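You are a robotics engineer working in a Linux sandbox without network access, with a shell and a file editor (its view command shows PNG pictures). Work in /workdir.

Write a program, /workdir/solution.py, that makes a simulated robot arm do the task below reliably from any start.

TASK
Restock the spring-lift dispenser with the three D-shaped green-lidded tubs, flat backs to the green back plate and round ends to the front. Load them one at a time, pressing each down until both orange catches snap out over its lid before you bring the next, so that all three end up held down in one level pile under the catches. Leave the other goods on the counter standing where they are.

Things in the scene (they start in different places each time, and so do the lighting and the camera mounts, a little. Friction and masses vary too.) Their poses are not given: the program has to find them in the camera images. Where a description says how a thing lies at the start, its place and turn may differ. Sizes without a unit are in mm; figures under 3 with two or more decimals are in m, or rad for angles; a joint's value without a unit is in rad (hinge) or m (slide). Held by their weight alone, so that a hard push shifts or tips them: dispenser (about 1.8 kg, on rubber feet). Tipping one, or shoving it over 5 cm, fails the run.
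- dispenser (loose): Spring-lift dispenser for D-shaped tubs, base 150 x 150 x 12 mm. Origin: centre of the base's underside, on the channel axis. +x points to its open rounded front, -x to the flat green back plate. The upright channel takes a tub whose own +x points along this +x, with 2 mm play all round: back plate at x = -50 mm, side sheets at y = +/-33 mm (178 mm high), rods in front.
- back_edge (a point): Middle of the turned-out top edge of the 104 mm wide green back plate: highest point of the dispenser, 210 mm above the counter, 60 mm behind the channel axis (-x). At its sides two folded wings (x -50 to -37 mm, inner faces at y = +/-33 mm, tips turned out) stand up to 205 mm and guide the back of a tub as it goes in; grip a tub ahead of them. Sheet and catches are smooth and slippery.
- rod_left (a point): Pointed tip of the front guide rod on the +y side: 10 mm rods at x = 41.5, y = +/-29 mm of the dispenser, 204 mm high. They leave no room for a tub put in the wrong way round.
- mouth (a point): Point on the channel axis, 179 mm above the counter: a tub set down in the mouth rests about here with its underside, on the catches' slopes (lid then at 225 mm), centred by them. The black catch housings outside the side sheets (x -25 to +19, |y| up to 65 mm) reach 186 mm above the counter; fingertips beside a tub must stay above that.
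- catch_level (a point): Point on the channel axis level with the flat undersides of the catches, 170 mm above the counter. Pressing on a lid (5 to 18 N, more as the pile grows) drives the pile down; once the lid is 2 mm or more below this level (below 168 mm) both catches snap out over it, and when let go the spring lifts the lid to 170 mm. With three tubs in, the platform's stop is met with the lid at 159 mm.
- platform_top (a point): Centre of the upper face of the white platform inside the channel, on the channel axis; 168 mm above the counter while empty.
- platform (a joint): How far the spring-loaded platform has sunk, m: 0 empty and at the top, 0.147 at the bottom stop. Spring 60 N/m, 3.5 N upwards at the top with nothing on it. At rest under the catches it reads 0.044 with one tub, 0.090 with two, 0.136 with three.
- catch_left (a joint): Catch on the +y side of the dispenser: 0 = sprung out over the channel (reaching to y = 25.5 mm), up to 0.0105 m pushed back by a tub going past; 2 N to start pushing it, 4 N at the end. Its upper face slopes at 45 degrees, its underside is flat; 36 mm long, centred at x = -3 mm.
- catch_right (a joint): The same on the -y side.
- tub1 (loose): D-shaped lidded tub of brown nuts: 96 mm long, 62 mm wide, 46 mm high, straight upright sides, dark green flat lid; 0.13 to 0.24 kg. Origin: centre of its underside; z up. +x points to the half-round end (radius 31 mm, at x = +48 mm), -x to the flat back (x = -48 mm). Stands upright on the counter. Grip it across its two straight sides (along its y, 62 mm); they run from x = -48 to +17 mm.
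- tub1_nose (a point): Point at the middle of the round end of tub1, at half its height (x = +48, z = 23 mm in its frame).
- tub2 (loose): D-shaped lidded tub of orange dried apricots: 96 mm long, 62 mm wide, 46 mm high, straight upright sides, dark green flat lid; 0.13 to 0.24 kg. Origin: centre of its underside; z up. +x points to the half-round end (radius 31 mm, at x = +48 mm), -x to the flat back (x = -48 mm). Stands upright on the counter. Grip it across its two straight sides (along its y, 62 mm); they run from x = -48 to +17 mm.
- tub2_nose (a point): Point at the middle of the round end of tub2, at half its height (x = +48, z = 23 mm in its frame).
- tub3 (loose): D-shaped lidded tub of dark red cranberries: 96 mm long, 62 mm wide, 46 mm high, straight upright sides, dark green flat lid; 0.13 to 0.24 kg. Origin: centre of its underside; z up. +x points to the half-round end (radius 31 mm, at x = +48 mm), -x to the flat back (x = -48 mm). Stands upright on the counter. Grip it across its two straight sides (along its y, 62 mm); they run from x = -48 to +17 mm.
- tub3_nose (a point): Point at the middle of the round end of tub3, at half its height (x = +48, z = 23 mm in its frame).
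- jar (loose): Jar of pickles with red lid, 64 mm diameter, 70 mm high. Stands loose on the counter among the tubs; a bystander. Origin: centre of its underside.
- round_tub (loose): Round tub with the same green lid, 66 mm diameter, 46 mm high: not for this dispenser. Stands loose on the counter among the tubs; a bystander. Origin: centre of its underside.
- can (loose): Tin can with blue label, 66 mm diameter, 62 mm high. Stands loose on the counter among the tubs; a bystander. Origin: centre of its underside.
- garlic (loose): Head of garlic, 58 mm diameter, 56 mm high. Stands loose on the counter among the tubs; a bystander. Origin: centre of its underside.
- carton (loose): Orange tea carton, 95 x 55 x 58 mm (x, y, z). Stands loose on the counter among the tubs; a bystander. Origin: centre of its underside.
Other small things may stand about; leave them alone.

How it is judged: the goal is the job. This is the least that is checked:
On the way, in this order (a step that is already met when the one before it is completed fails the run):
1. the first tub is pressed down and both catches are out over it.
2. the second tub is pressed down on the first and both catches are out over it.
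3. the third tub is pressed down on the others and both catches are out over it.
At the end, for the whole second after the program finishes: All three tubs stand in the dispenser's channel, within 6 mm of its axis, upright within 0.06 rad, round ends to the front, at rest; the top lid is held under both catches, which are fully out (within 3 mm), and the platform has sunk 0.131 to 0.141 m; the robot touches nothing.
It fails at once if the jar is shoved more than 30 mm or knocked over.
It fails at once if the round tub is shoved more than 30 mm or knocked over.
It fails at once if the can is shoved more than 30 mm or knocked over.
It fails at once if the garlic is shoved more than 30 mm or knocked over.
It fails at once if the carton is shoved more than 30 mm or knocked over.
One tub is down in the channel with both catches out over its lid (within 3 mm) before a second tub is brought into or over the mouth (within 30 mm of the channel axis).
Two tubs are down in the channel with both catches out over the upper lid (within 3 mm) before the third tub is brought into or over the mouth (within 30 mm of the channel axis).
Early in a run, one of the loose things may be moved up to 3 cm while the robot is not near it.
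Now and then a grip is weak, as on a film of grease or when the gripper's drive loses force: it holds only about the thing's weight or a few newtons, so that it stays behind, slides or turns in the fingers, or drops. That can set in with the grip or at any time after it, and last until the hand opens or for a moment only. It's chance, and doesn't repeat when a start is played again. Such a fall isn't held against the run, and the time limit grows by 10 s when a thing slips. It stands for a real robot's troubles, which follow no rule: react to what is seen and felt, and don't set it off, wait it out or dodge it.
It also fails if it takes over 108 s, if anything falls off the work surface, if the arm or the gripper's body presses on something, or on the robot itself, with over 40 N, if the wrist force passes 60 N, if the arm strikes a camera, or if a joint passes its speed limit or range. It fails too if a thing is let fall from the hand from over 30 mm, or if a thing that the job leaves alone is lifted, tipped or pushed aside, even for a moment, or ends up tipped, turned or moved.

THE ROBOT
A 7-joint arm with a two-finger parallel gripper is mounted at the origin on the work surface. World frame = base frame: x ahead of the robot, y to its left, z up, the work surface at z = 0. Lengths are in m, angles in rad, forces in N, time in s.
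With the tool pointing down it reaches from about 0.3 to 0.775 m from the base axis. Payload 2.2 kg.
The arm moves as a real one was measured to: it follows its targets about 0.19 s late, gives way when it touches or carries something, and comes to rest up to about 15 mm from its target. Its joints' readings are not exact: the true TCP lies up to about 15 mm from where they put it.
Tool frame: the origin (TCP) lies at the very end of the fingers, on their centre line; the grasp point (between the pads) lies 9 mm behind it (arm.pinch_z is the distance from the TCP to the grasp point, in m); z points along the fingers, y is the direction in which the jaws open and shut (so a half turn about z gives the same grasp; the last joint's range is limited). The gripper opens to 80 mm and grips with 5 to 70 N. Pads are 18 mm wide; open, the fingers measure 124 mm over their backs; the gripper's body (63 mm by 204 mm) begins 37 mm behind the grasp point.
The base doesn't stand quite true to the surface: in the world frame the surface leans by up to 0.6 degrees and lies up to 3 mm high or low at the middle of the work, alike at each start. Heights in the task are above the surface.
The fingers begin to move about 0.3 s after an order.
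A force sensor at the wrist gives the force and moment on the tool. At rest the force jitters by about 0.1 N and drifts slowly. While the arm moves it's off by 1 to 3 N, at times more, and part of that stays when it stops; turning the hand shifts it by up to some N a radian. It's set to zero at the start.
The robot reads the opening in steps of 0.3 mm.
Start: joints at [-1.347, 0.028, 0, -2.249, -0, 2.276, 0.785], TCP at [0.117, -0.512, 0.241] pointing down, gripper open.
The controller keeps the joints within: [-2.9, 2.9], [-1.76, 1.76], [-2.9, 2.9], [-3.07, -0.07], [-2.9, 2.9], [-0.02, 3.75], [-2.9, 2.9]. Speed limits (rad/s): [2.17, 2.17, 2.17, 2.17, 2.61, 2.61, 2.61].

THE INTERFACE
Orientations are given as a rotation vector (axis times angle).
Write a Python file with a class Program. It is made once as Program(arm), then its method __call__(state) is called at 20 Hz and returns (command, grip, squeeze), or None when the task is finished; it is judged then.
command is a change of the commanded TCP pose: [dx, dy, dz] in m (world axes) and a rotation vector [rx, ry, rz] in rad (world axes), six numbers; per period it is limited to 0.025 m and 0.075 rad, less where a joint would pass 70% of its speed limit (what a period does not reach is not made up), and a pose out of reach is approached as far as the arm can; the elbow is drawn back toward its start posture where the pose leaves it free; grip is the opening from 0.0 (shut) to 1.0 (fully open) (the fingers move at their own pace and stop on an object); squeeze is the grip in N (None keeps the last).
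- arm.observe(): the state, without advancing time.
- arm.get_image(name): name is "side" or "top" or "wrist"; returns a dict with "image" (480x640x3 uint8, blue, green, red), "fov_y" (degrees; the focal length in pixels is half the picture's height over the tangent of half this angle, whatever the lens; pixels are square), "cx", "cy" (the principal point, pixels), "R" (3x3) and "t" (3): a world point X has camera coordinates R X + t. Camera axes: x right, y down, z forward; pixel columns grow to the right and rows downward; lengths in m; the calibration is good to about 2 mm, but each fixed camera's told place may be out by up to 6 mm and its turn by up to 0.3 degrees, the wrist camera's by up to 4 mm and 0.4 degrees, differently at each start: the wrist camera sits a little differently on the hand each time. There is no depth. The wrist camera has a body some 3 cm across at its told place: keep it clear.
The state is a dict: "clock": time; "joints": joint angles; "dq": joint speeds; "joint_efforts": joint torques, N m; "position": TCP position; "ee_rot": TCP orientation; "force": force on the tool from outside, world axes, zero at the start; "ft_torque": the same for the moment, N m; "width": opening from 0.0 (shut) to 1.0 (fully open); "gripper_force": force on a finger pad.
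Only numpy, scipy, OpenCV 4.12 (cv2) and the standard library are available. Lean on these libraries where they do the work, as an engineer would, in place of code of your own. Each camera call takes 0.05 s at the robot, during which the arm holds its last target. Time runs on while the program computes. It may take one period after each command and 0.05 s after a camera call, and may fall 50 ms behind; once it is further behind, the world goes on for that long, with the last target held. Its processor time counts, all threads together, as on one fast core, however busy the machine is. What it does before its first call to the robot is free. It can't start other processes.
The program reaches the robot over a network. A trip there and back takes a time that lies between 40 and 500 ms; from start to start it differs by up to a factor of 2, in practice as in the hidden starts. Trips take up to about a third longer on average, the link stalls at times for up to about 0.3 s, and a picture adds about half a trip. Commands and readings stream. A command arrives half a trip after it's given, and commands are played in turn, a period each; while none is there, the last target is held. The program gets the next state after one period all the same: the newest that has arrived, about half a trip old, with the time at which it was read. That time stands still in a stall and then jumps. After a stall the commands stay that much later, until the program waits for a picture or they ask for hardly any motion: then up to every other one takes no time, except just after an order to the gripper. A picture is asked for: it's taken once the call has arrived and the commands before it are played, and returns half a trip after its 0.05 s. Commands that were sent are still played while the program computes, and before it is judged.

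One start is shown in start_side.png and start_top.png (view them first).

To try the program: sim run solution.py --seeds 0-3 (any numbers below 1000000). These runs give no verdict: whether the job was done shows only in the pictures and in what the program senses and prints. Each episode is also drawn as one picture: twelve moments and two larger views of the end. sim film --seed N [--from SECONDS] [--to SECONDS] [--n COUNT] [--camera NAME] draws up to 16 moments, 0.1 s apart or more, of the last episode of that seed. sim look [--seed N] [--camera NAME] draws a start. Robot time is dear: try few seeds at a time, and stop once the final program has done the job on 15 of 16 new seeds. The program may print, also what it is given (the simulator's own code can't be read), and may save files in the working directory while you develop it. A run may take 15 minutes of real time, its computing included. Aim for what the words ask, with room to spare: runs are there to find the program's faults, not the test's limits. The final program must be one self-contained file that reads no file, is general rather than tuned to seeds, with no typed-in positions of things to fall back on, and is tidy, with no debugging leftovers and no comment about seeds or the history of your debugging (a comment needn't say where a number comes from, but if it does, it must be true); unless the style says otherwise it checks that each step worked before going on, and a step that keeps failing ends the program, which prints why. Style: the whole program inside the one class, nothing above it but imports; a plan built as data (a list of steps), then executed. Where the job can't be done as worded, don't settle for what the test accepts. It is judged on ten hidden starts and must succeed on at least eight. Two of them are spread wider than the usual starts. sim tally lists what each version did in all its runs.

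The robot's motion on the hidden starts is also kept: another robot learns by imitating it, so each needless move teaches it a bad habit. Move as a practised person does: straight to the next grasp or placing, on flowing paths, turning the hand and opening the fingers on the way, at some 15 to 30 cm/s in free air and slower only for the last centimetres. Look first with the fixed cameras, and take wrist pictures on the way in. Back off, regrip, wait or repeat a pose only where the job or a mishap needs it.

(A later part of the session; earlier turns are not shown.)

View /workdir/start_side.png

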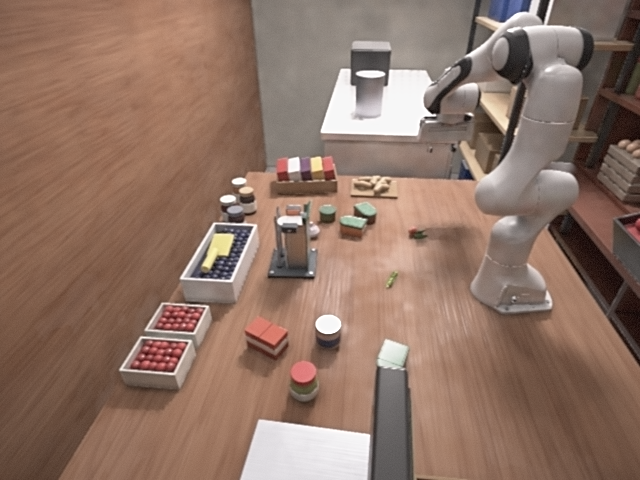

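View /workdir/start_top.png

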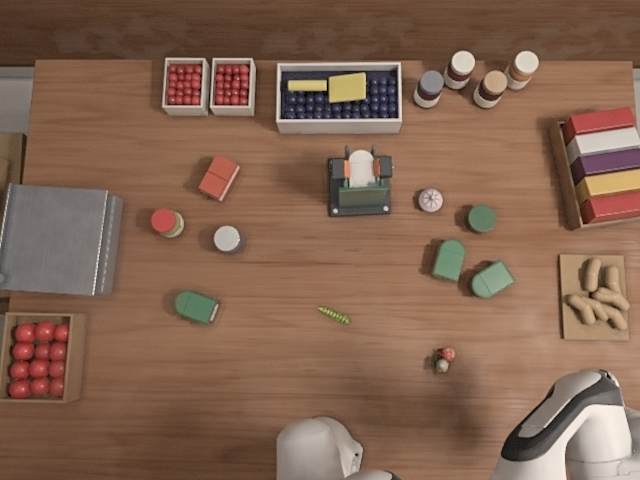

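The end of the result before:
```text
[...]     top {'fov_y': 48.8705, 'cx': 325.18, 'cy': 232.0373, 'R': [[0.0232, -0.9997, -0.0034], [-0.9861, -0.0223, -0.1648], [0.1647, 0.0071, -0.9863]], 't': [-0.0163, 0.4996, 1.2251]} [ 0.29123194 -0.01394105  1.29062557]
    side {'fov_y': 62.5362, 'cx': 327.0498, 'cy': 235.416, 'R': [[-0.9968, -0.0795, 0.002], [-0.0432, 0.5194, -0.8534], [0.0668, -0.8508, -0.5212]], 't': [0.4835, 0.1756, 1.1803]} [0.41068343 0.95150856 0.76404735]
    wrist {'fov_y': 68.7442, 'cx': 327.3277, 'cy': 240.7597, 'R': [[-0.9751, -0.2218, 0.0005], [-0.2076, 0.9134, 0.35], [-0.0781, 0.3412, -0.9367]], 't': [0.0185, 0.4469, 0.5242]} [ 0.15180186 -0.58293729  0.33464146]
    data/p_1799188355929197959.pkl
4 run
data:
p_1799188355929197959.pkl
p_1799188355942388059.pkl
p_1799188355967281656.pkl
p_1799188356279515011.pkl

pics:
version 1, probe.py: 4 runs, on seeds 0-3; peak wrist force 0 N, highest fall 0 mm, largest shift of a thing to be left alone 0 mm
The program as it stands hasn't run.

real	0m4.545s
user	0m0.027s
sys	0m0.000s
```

```bash
cd /workdir; cat > probe.py <<'E'
import numpy as np, pickle, time, os
class Program:
    def __init__(s, arm):
        s.arm=arm
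    def __call__(s, st):
        d={n:s.arm.get_image(n) for n in ("top","side","wrist")}
        d['state']=st
        f='data/p_%d.pkl'%time.time_ns()
        print(f)
        pickle.dump(d,open(f,'wb'))
        return None
E
cat > ren.py <<'E'
import sys,re,os
seed=None
for l in sys.stdin:
    m=re.match(r'seed (\d+)',l)
    if m: seed=int(m[1])
    m=re.search(r'data/(\w)_\d{10,}\.pkl',l)
    if m and os.path.exists(m[0]): os.rename(m[0],f'data/{m[1]}{seed}.pkl')
    else: print(l,end='')
E
cd data; mv p_*356279515011.pkl p0.pkl; mv p_*967281656.pkl p1.pkl; mv p_*942388059.pkl p2.pkl; mv p_*929197959.pkl p3.pkl; cd ..
sim run probe.py --seeds 4-15 | python3 ren.py | grep seed
python3 -c "
import pickle,cv2,numpy as np
D=[pickle.load(open(f'data/p{i}.pkl','rb')) for i in range(16)]
for k in range(2):
  cv2.imwrite(f'm{k}.png',np.vstack([np.hstack([D[min(15,k*9+r*3+c)]['top']['image'] for c in range(3)]) for r in range(3)]))
cv2.imwrite('w.png',np.vstack([np.hstack([D[c][n]['image'] for c in range(3)]) for n in ('wrist','side')]))
"; ls pics
```

View /workdir/m0.png

View /workdir/m1.png

View /workdir/w.png

```text
seed 4: ran (1.98 s)
seed 5: ran (1.92 s)
seed 6: ran (2.01 s)
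seed 7: ran (2.02 s)
seed 8: ran (2.19 s)
seed 9: ran (2.25 s)
seed 10: ran (1.99 s)
seed 11: ran (2.06 s)
seed 12: ran (2.23 s)
seed 13: ran (2.02 s)
seed 14: ran (1.91 s)
seed 15: ran (1.99 s)
```

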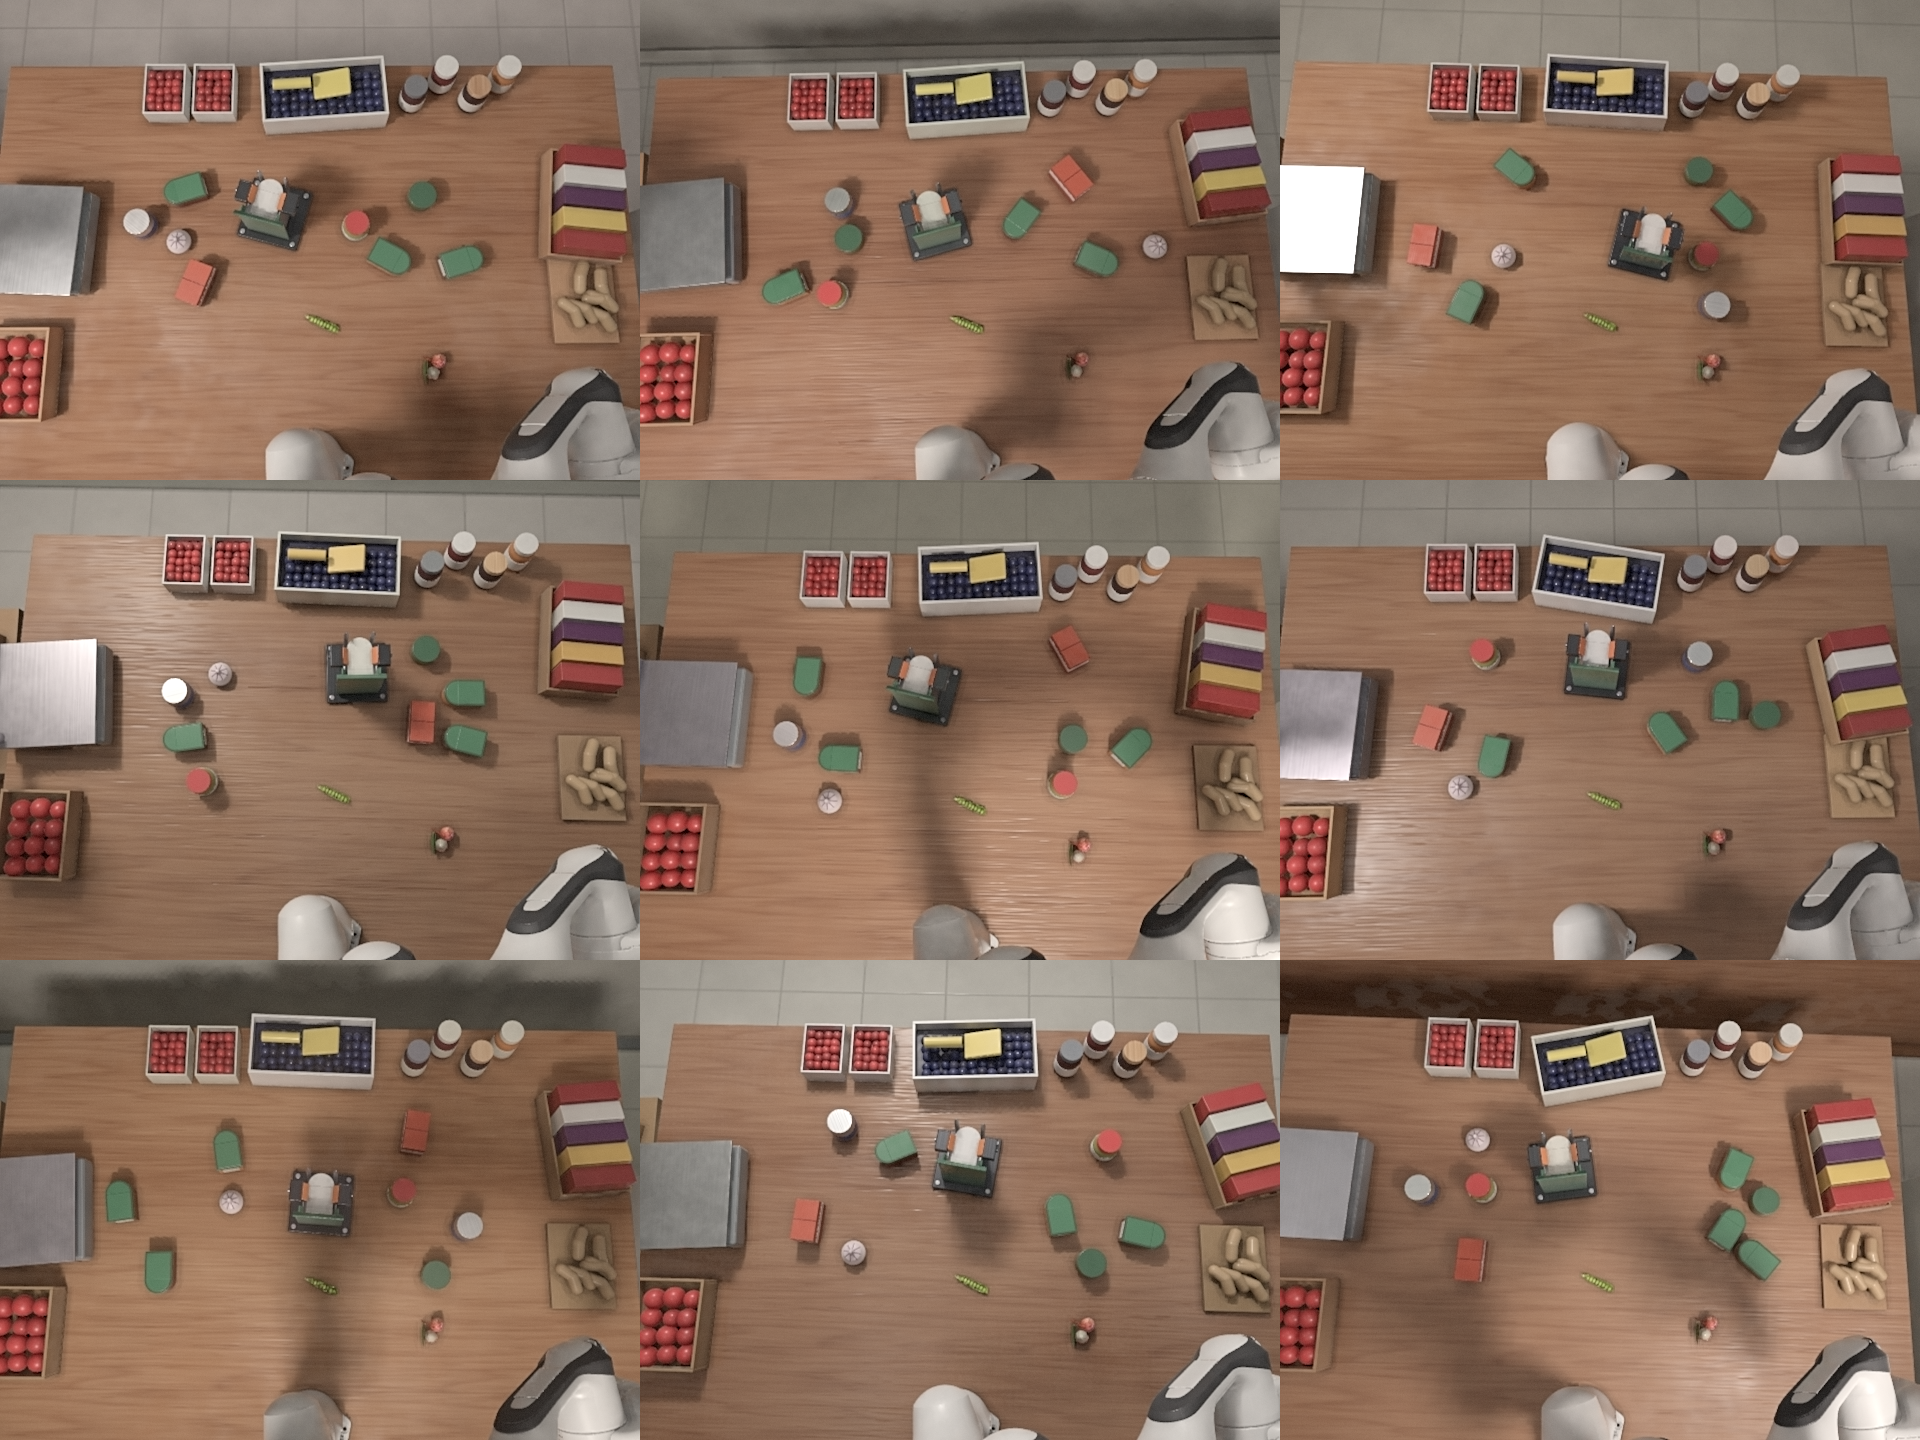

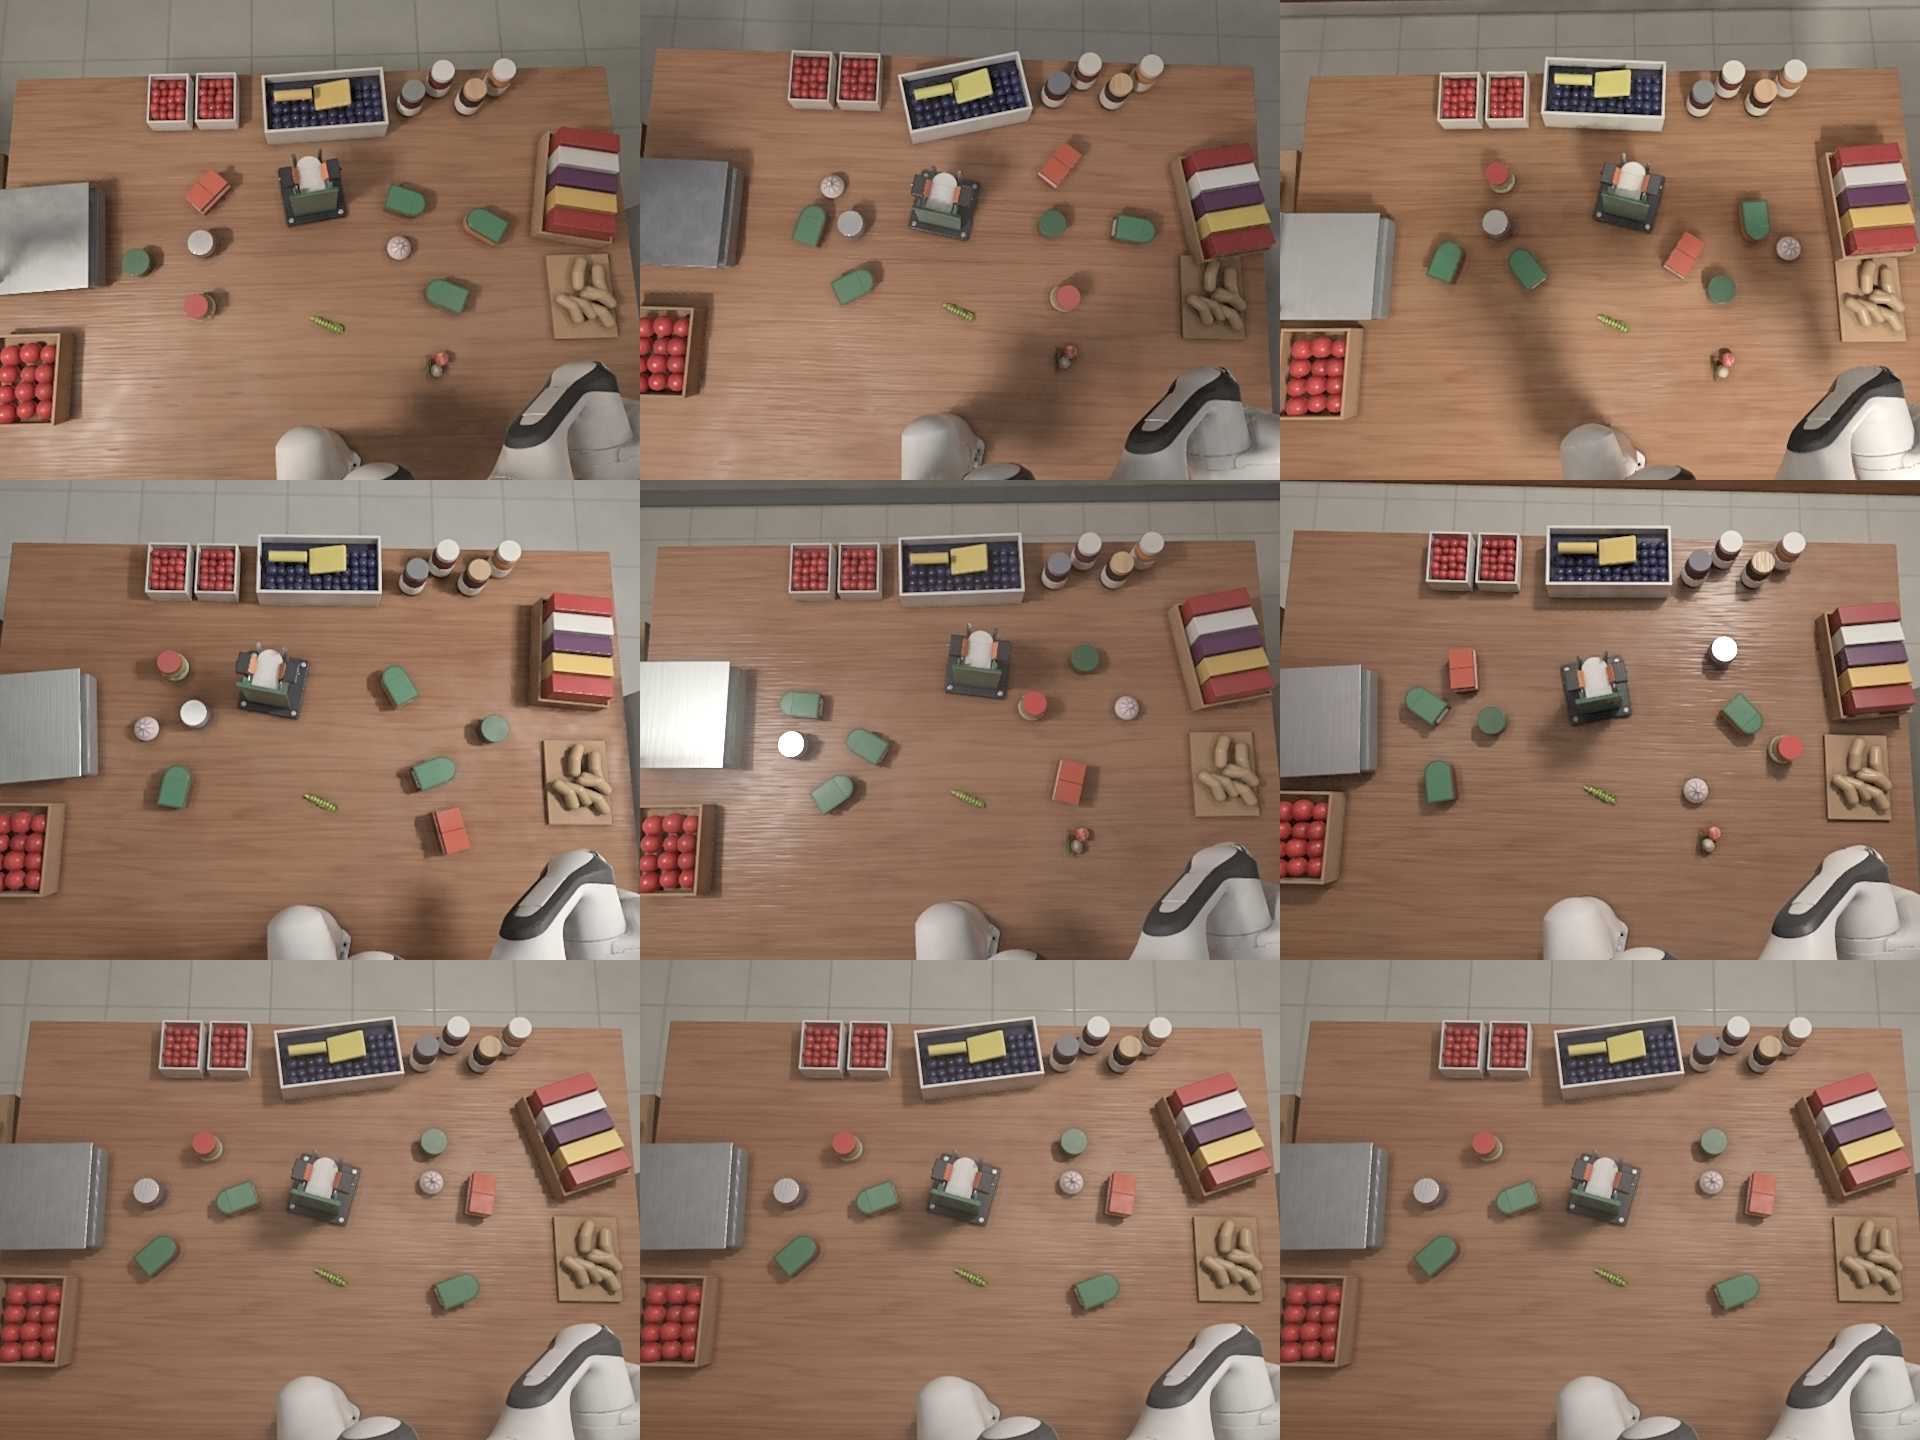

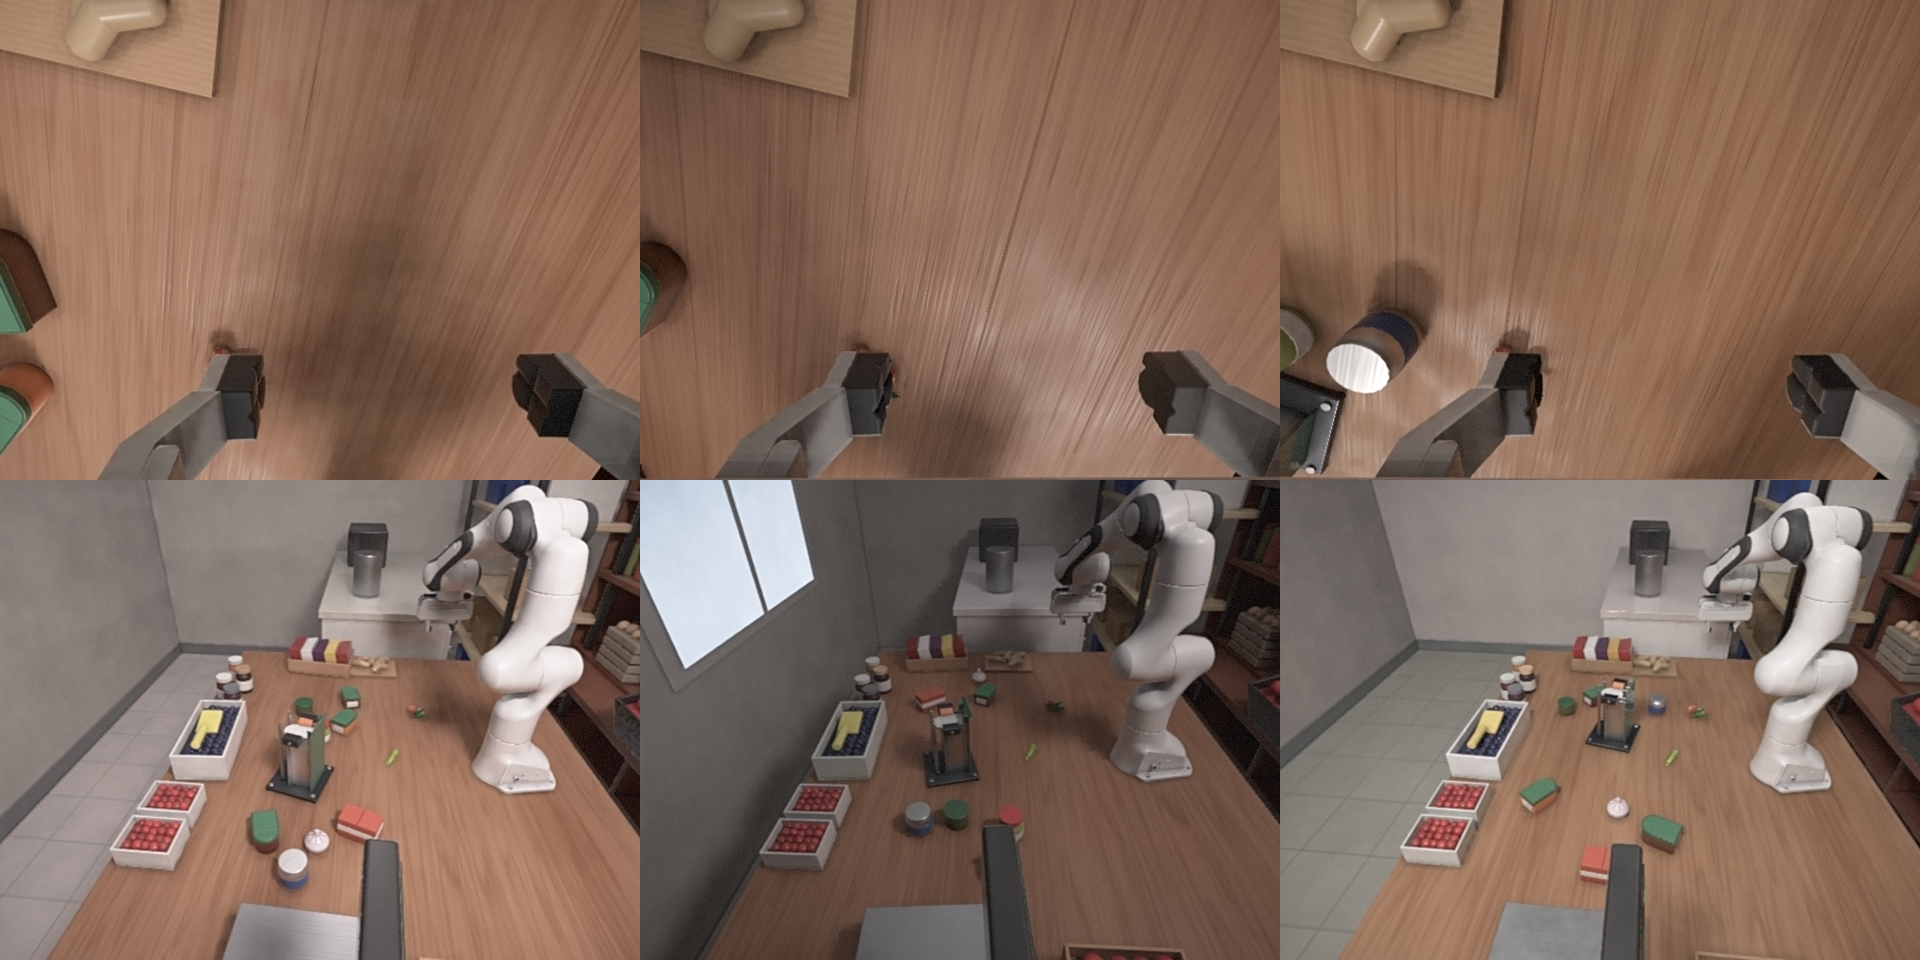

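```bash
cd /workdir; cat > util.py <<'E'
import pickle,cv2,numpy as np
from scipy.spatial.transform import Rotation as Rot
np.set_printoptions(precision=4,suppress=True,linewidth=170)
def load(n): return pickle.load(open(f'data/{n}.pkl','rb'))
def foc(c): return 240/np.tan(np.radians(c['fov_y'])/2)
def proj(c,X):
    P=np.asarray(X)@np.array(c['R']).T+c['t']; return P[...,:2]/P[...,2:]*foc(c)+[c['cx'],c['cy']]
def back(c,uv,z):
    uv=np.atleast_2d(uv).astype(float); R=np.array(c['R']); o=-R.T@c['t']
    d=np.c_[(uv-[c['cx'],c['cy']])/foc(c),np.ones(len(uv))]@R
    return o+d*((z-o[2])/d[:,2:])
E
python3 -c "
from util import *
c=load('p0')['top']
print(back(c,[(268,197)],.168),back(c,[(235,210),(283,226)],.21),back(c,[(390,256),(461,261),(186,187)],.046))
D=[load(f'p{i}') for i in range(16)]
ims=[]
for i,(u,v) in zip([0,1,3,14],[(272,210),(295,220),(358,190),(317,208)]):
  ims.append(cv2.resize(D[i]['top']['image'][v-50:v+50,u-50:u+50],None,fx=5,fy=5,interpolation=cv2.INTER_CUBIC))
cv2.imwrite('w.png',np.hstack(ims))
"
```

View /workdir/w.png

```text
[[0.5746 0.0903 0.168 ]] [[0.5365 0.153  0.21  ]
 [0.5024 0.0545 0.21  ]] [[ 0.4634 -0.1828  0.046 ]
 [ 0.4506 -0.3476  0.046 ]
 [ 0.6328  0.2988  0.046 ]]
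```

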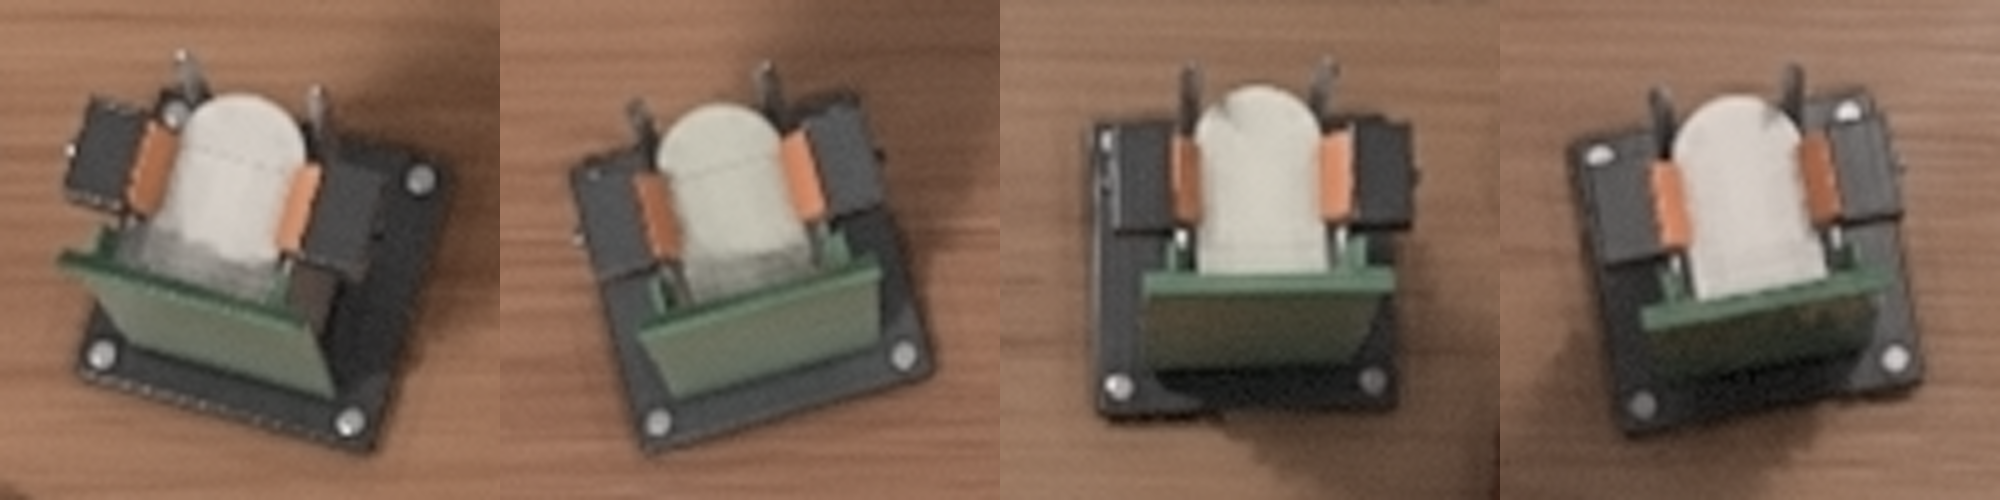

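```bash
cd /workdir; cat > probe2.py <<'E'
import numpy as np, pickle, time
from scipy.spatial.transform import Rotation as Rot
def down(y): return Rot.from_euler('z',y)*Rot.from_euler('x',np.pi)
class Program:
    def __init__(s, arm):
        s.arm=arm; s.g=None; s.log=[]; s.im=[]; s.grip=1.
    def __call__(s, st):
        s.st=st
        if s.g is None:
            s.p=st['position'].copy(); s.R=Rot.from_rotvec(st['ee_rot']); s.g=s.run()
        c=next(s.g,None)
        s.log.append(dict(st,cmd=s.p.copy(),cR=s.R.as_rotvec(),grip=s.grip))
        if c is None:
            f='data/f_%d.pkl'%time.time_ns(); print(f); pickle.dump((s.log,s.im),open(f,'wb')); return None
        return c,s.grip,30
    def go(s,p,y,T,w=1.0):
        p0=s.p.copy();R0=s.R; rv=(down(y)*R0.inv()).as_rotvec(); n=int(T*20)
        for i in range(1,n+1):
            u=i/n; u=u*u*(3-2*u)
            q=p0+(np.array(p)-p0)*u; R=Rot.from_rotvec(rv*u)*R0
            c=np.r_[q-s.p,(R*s.R.inv()).as_rotvec()]; s.p=q; s.R=R
            yield c
        for i in range(int(w*20)): yield np.zeros(6)
    def pic(s,n='wrist'):
        t0=s.st['clock']; c=s.arm.get_image(n); c['st']=s.arm.observe(); c['name']=n; s.im.append(c)
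        print(len(s.im)-1,t0,c['st']['clock'],np.round((c['st']['position']-s.p)*1e3,1),np.round((Rot.from_rotvec(c['st']['ee_rot'])*s.R.inv()).as_rotvec(),4),c['st']['force'].round(1))
    def run(s):
        s.pic('top'); s.pic()
        t=np.array([.4506,-.3476]); y=-1.26
        yield from s.go([*t,.2],y,2,0); s.pic()
        yield from s.go([*t,.2],y,.1); s.pic()
        yield from s.go([*t,.13],y,.7); s.pic()
        yield from s.go([*t,.08],y,.7); s.pic()
        yield from s.go([*t,.3],y,1.2,0)
        d=np.array([.575,.087]); y=-.33; ex=np.array([np.cos(y),np.sin(y)]); ey=np.array([-ex[1],ex[0]])
        yield from s.go([*(d-.1*ey),.27],y,2); s.pic()
        yield from s.go([*(d-.1*ex),.27],y,1); s.pic()
        yield from s.go([*(d+.1*ey),.27],y,1); s.pic()
        yield from s.go([*(d+.07*ex),.27],y,1); s.pic()
        yield from s.go([*d,.27],y,1); s.pic()
        yield from s.go([*d,.23],y,1); s.pic()
        s.grip=0
        yield from s.go([*d,.23],y,1); s.pic()
        yield from s.go([*d,.19],y,1); s.pic()
        yield from s.go([*d,.27],y,1,0); s.grip=1
        yield from s.go([*d,.27],y+1.57,2); s.pic()
        yield from s.go([*d,.27],y+3.14,2); s.pic()
E
time sim run probe2.py --seeds 0 | python3 ren.py
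python3 -c "
from util import *
L,I=load('f0')
for k,s in enumerate((2,6,10)):
  cv2.imwrite(f'm{k}.png',np.vstack([np.hstack([I[s+r*3+c]['image'] for c in range(3)]) for r in range(2)]))
for l in L[:75:2]: print(round(l['clock'],3),l['cmd'],(l['position']-l['cmd'])*1e3,l['force'])
for a,l in zip(L,L[1:]):
  if a['grip']!=l['grip'] or abs(a['width']-l['width'])>.005: print(round(l['clock'],2),l['grip'],round(l['width'],3),end=' | ')
"
```

View /workdir/m0.png

View /workdir/m2.png

```text
seed 0: ran (38.74 s)
  peaks (forces smoothed over 0.04 s; joint_speed as a share of its limit): {'wrist_N': 1.21, 'joint_speed': 0.44}
  printed:
    0 0.0 0.2417 [-0. -0. -0.] [-0. -0.  0.] [-0.  -0.1  0. ]
    1 0.0 0.55 [-0. -0.  0.] [-0. -0.  0.] [-0.1 -0.2 -0. ]
    2 2.5583 2.8917 [-3.8  6.6  2. ] [ 0.0131 -0.0046  0.0116] [ 0.3 -0.   0. ]
    3 4.0 4.325 [-3.4  2.7  0.6] [0.0027 0.0036 0.008 ] [-0.3  0.2 -0.3]
    4 6.025 6.3417 [-2.   1.6 -1.3] [0.0104 0.0132 0.0078] [-0.1  0.1 -0.1]
    5 8.0417 8.375 [-3.2  2.   0.1] [0.006  0.0158 0.0092] [ 0.1  0.1 -0.3]
    6 12.5667 12.95 [-5.3 -1.3  0.7] [-0.0084  0.0124 -0.0106] [-1.5 -0.2 -0.1]
    7 14.9583 15.2833 [ 4.6 -2.5 -1.1] [-0.0113  0.0196  0.0163] [-1.2 -0.4 -0.1]
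    8 17.2833 17.65 [ 0.1 -1.1 -1.6] [ 0.0127 -0.0125  0.0097] [-1.5 -0.7 -0.4]
    9 19.6583 20.0 [-0.5 -3.7 -0.6] [-0.0172 -0.0187 -0.0081] [-1.2 -0.2 -0. ]
    10 22.0083 22.3583 [ 5.  -4.  -1.6] [-0.0169  0.017   0.0177] [-1.3  0.   0. ]
    11 24.3583 24.7167 [ 0.5 -4.1  2. ] [-0.0146  0.0136  0.0184] [-1.5 -0.6 -0.1]
    12 26.725 27.2083 [ 0.4 -3.7  2. ] [-0.0142  0.0137  0.0186] [-1.6 -0.6 -0.1]
    13 29.2167 29.55 [ 0.5 -3.5  2. ] [-0.0125  0.0139  0.0191] [-1.2 -0.3 -0.1]
    14 33.5417 34.0167 [ 4.2  0.4 -3.5] [-0.004  -0.0153 -0.0101] [-1.4 -2.   0. ]
    15 37.025 37.35 [ 4.3 -0.1 -3.4] [-0.0006 -0.015  -0.0113] [ 0.4 -2.2 -0. ]
seed 0 drawn, picture: /workdir/pics/film_17_0.png
1 run
0.0 [ 0.1172 -0.512   0.2419] [-0.6158 -0.3036  0.0774] [0. 0. 0.]
0.65 [ 0.122  -0.5096  0.2413] [-5.3576 -2.6408  0.6711] [-0.0356 -0.0014  0.1268]
0.758 [ 0.131  -0.5052  0.2402] [-14.3528  -7.0747   1.8005] [-0.0443  0.0782  0.1422]
0.85 [ 0.1437 -0.4989  0.2386] [-27.1046 -13.364    3.4063] [-0.0261 -0.06    0.0681]
0.958 [ 0.1597 -0.491   0.2366] [-42.6254 -21.1459   5.4211] [-0.5543 -0.1676  0.1958]
1.058 [ 0.1785 -0.4817  0.2342] [-58.5114 -29.7128   7.7635] [-0.8488  0.015  -0.0518]
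1.158 [ 0.1995 -0.4714  0.2316] [-72.3369 -37.7084   9.7576] [-0.7651 -0.4291  0.0876]
1.258 [ 0.2223 -0.4602  0.2287] [-82.9813 -43.9631  10.7849] [-0.9566 -0.3193  0.2206]
1.35 [ 0.2463 -0.4483  0.2257] [-92.1606 -49.09    11.4138] [-0.8432 -0.0053 -0.7064]
1.458 [ 0.2711 -0.4361  0.2226] [-95.9759 -51.4714  11.4618] [-0.3746 -0.4202 -0.5612]
1.558 [ 0.2961 -0.4238  0.2194] [-99.3294 -53.4703  11.8447] [-0.9551  0.1508  0.029 ]
1.658 [ 0.3209 -0.4115  0.2163] [-101.0718  -53.9249   12.4843] [ 0.0741 -0.055   0.1745]
1.75 [ 0.3449 -0.3997  0.2133] [-103.2958  -53.8598   13.7854] [-0.0332  0.4792 -0.6119]
1.858 [ 0.3677 -0.3885  0.2104] [-99.9435 -49.9904  15.3794] [ 0.3282 -0.7083 -0.2348]
1.942 [ 0.3887 -0.3781  0.2078] [-100.8229  -48.3991   16.8105] [ 0.8152 -0.0145 -0.0449]
2.058 [ 0.4075 -0.3689  0.2054] [-92.454  -40.0819  15.7603] [0.0162 0.259  0.051 ]
2.158 [ 0.4235 -0.361   0.2034] [-86.1565 -33.6782  14.4953] [-0.5956  0.5719 -0.4876]
2.258 [ 0.4362 -0.3547  0.2018] [-77.4011 -27.549   13.3758] [0.2274 0.5996 0.3679]
2.35 [ 0.4452 -0.3502  0.2007] [-67.6681 -22.1076  12.3453] [ 0.1426  0.1832 -0.3557]
2.458 [ 0.45   -0.3479  0.2001] [-52.0251 -14.4804  10.4629] [ 0.1091  0.383  -0.3387]
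2.558 [ 0.4506 -0.3476  0.2   ] [-36.1752  -7.1377   8.2024] [0.1945 0.3288 0.3306]
3.0 [ 0.4506 -0.3476  0.2   ] [-2.0425  6.4235  1.2801] [ 0.0961 -0.1544 -0.1258]
3.1 [ 0.4506 -0.3476  0.2   ] [-2.2678  5.2861  1.1318] [ 0.1513  0.3821 -0.051 ]
3.183 [ 0.4506 -0.3476  0.2   ] [-2.6094  4.5782  1.2193] [-0.043  -0.0754 -0.3391]
3.292 [ 0.4506 -0.3476  0.2   ] [-2.9304  3.974   1.273 ] [-0.2163  0.0813 -0.0859]
3.392 [ 0.4506 -0.3476  0.2   ] [-3.1025  3.6693  1.2188] [-0.1121  0.0369  0.0889]
3.492 [ 0.4506 -0.3476  0.2   ] [-3.1239  3.5792  1.1293] [-0.2697  0.1895  0.0985]
3.592 [ 0.4506 -0.3476  0.2   ] [-3.1007  3.5464  1.0408] [-0.3133  0.2928 -0.0864]
3.7 [ 0.4506 -0.3476  0.2   ] [-3.0977  3.4718  0.9544] [-0.2846  0.1736 -0.122 ]
3.8 [ 0.4506 -0.3476  0.2   ] [-3.1353  3.338   0.8909] [-0.2315  0.1064 -0.1499]
3.883 [ 0.4506 -0.3476  0.2   ] [-3.1821  3.2114  0.8413] [-0.2001 -0.0125 -0.0467]
4.0 [ 0.4506 -0.3476  0.199 ] [-3.2494  3.0323  1.8021] [-0.5503  0.2965 -0.1981]
4.425 [ 0.4506 -0.3476  0.1917] [-3.3475  2.6821  8.8799] [-0.2765  0.2686 -0.0484]
4.525 [ 0.4506 -0.3476  0.1796] [-3.3183  2.6984 21.0256] [-0.2374  0.4096 -0.1001]
4.617 [ 0.4506 -0.3476  0.165 ] [-3.3454  2.66   35.6115] [-0.3079 -0.0126 -0.2175]
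4.725 [ 0.4506 -0.3476  0.1504] [-3.6142  2.5914 49.4773] [-0.0035  0.15    0.3272]
4.825 [ 0.4506 -0.3476  0.1383] [-3.7331  2.6005 58.2789] [-0.4149  0.2292  0.351 ]
4.925 [ 0.4506 -0.3476  0.131 ] [-2.5953  1.9525 57.941 ] [-0.0339  0.2013  0.9413]
24.36 0 0.999 | 25.23 0 0.99 | 25.27 0 0.949 | 25.32 0 0.896 | 25.38 0 0.836 | 25.42 0 0.786 | 25.48 0 0.713 | 25.52 0 0.66 | 25.57 0 0.597 | 25.62 0 0.537 | 25.68 0 0.465 | 25.73 0 0.402 | 25.76 0 0.361 | 25.82 0 0.277 | 25.88 0 0.217 | 25.92 0 0.163 | 25.98 0 0.091 | 26.02 0 0.041 | 26.07 0 0.013 | 26.12 0 0.006 | 30.56 1 0.006 | 31.26 1 0.066 | 31.3 1 0.11 | 31.36 1 0.179 | 31.4 1 0.233 | 31.46 1 0.305 | 31.51 1 0.365 | 31.56 1 0.427 | 31.6 1 0.481 | 31.65 1 0.541 | 31.71 1 0.613 | 31.76 1 0.676 | 31.8 1 0.729 | 31.85 1 0.789 | 31.91 1 0.861 | 31.96 1 0.924 | 32.0 1 0.968 | 32.06 1 0.99 | 32.11 1 0.996 | 

real	0m21.845s
user	0m0.045s
sys	0m0.004s
```

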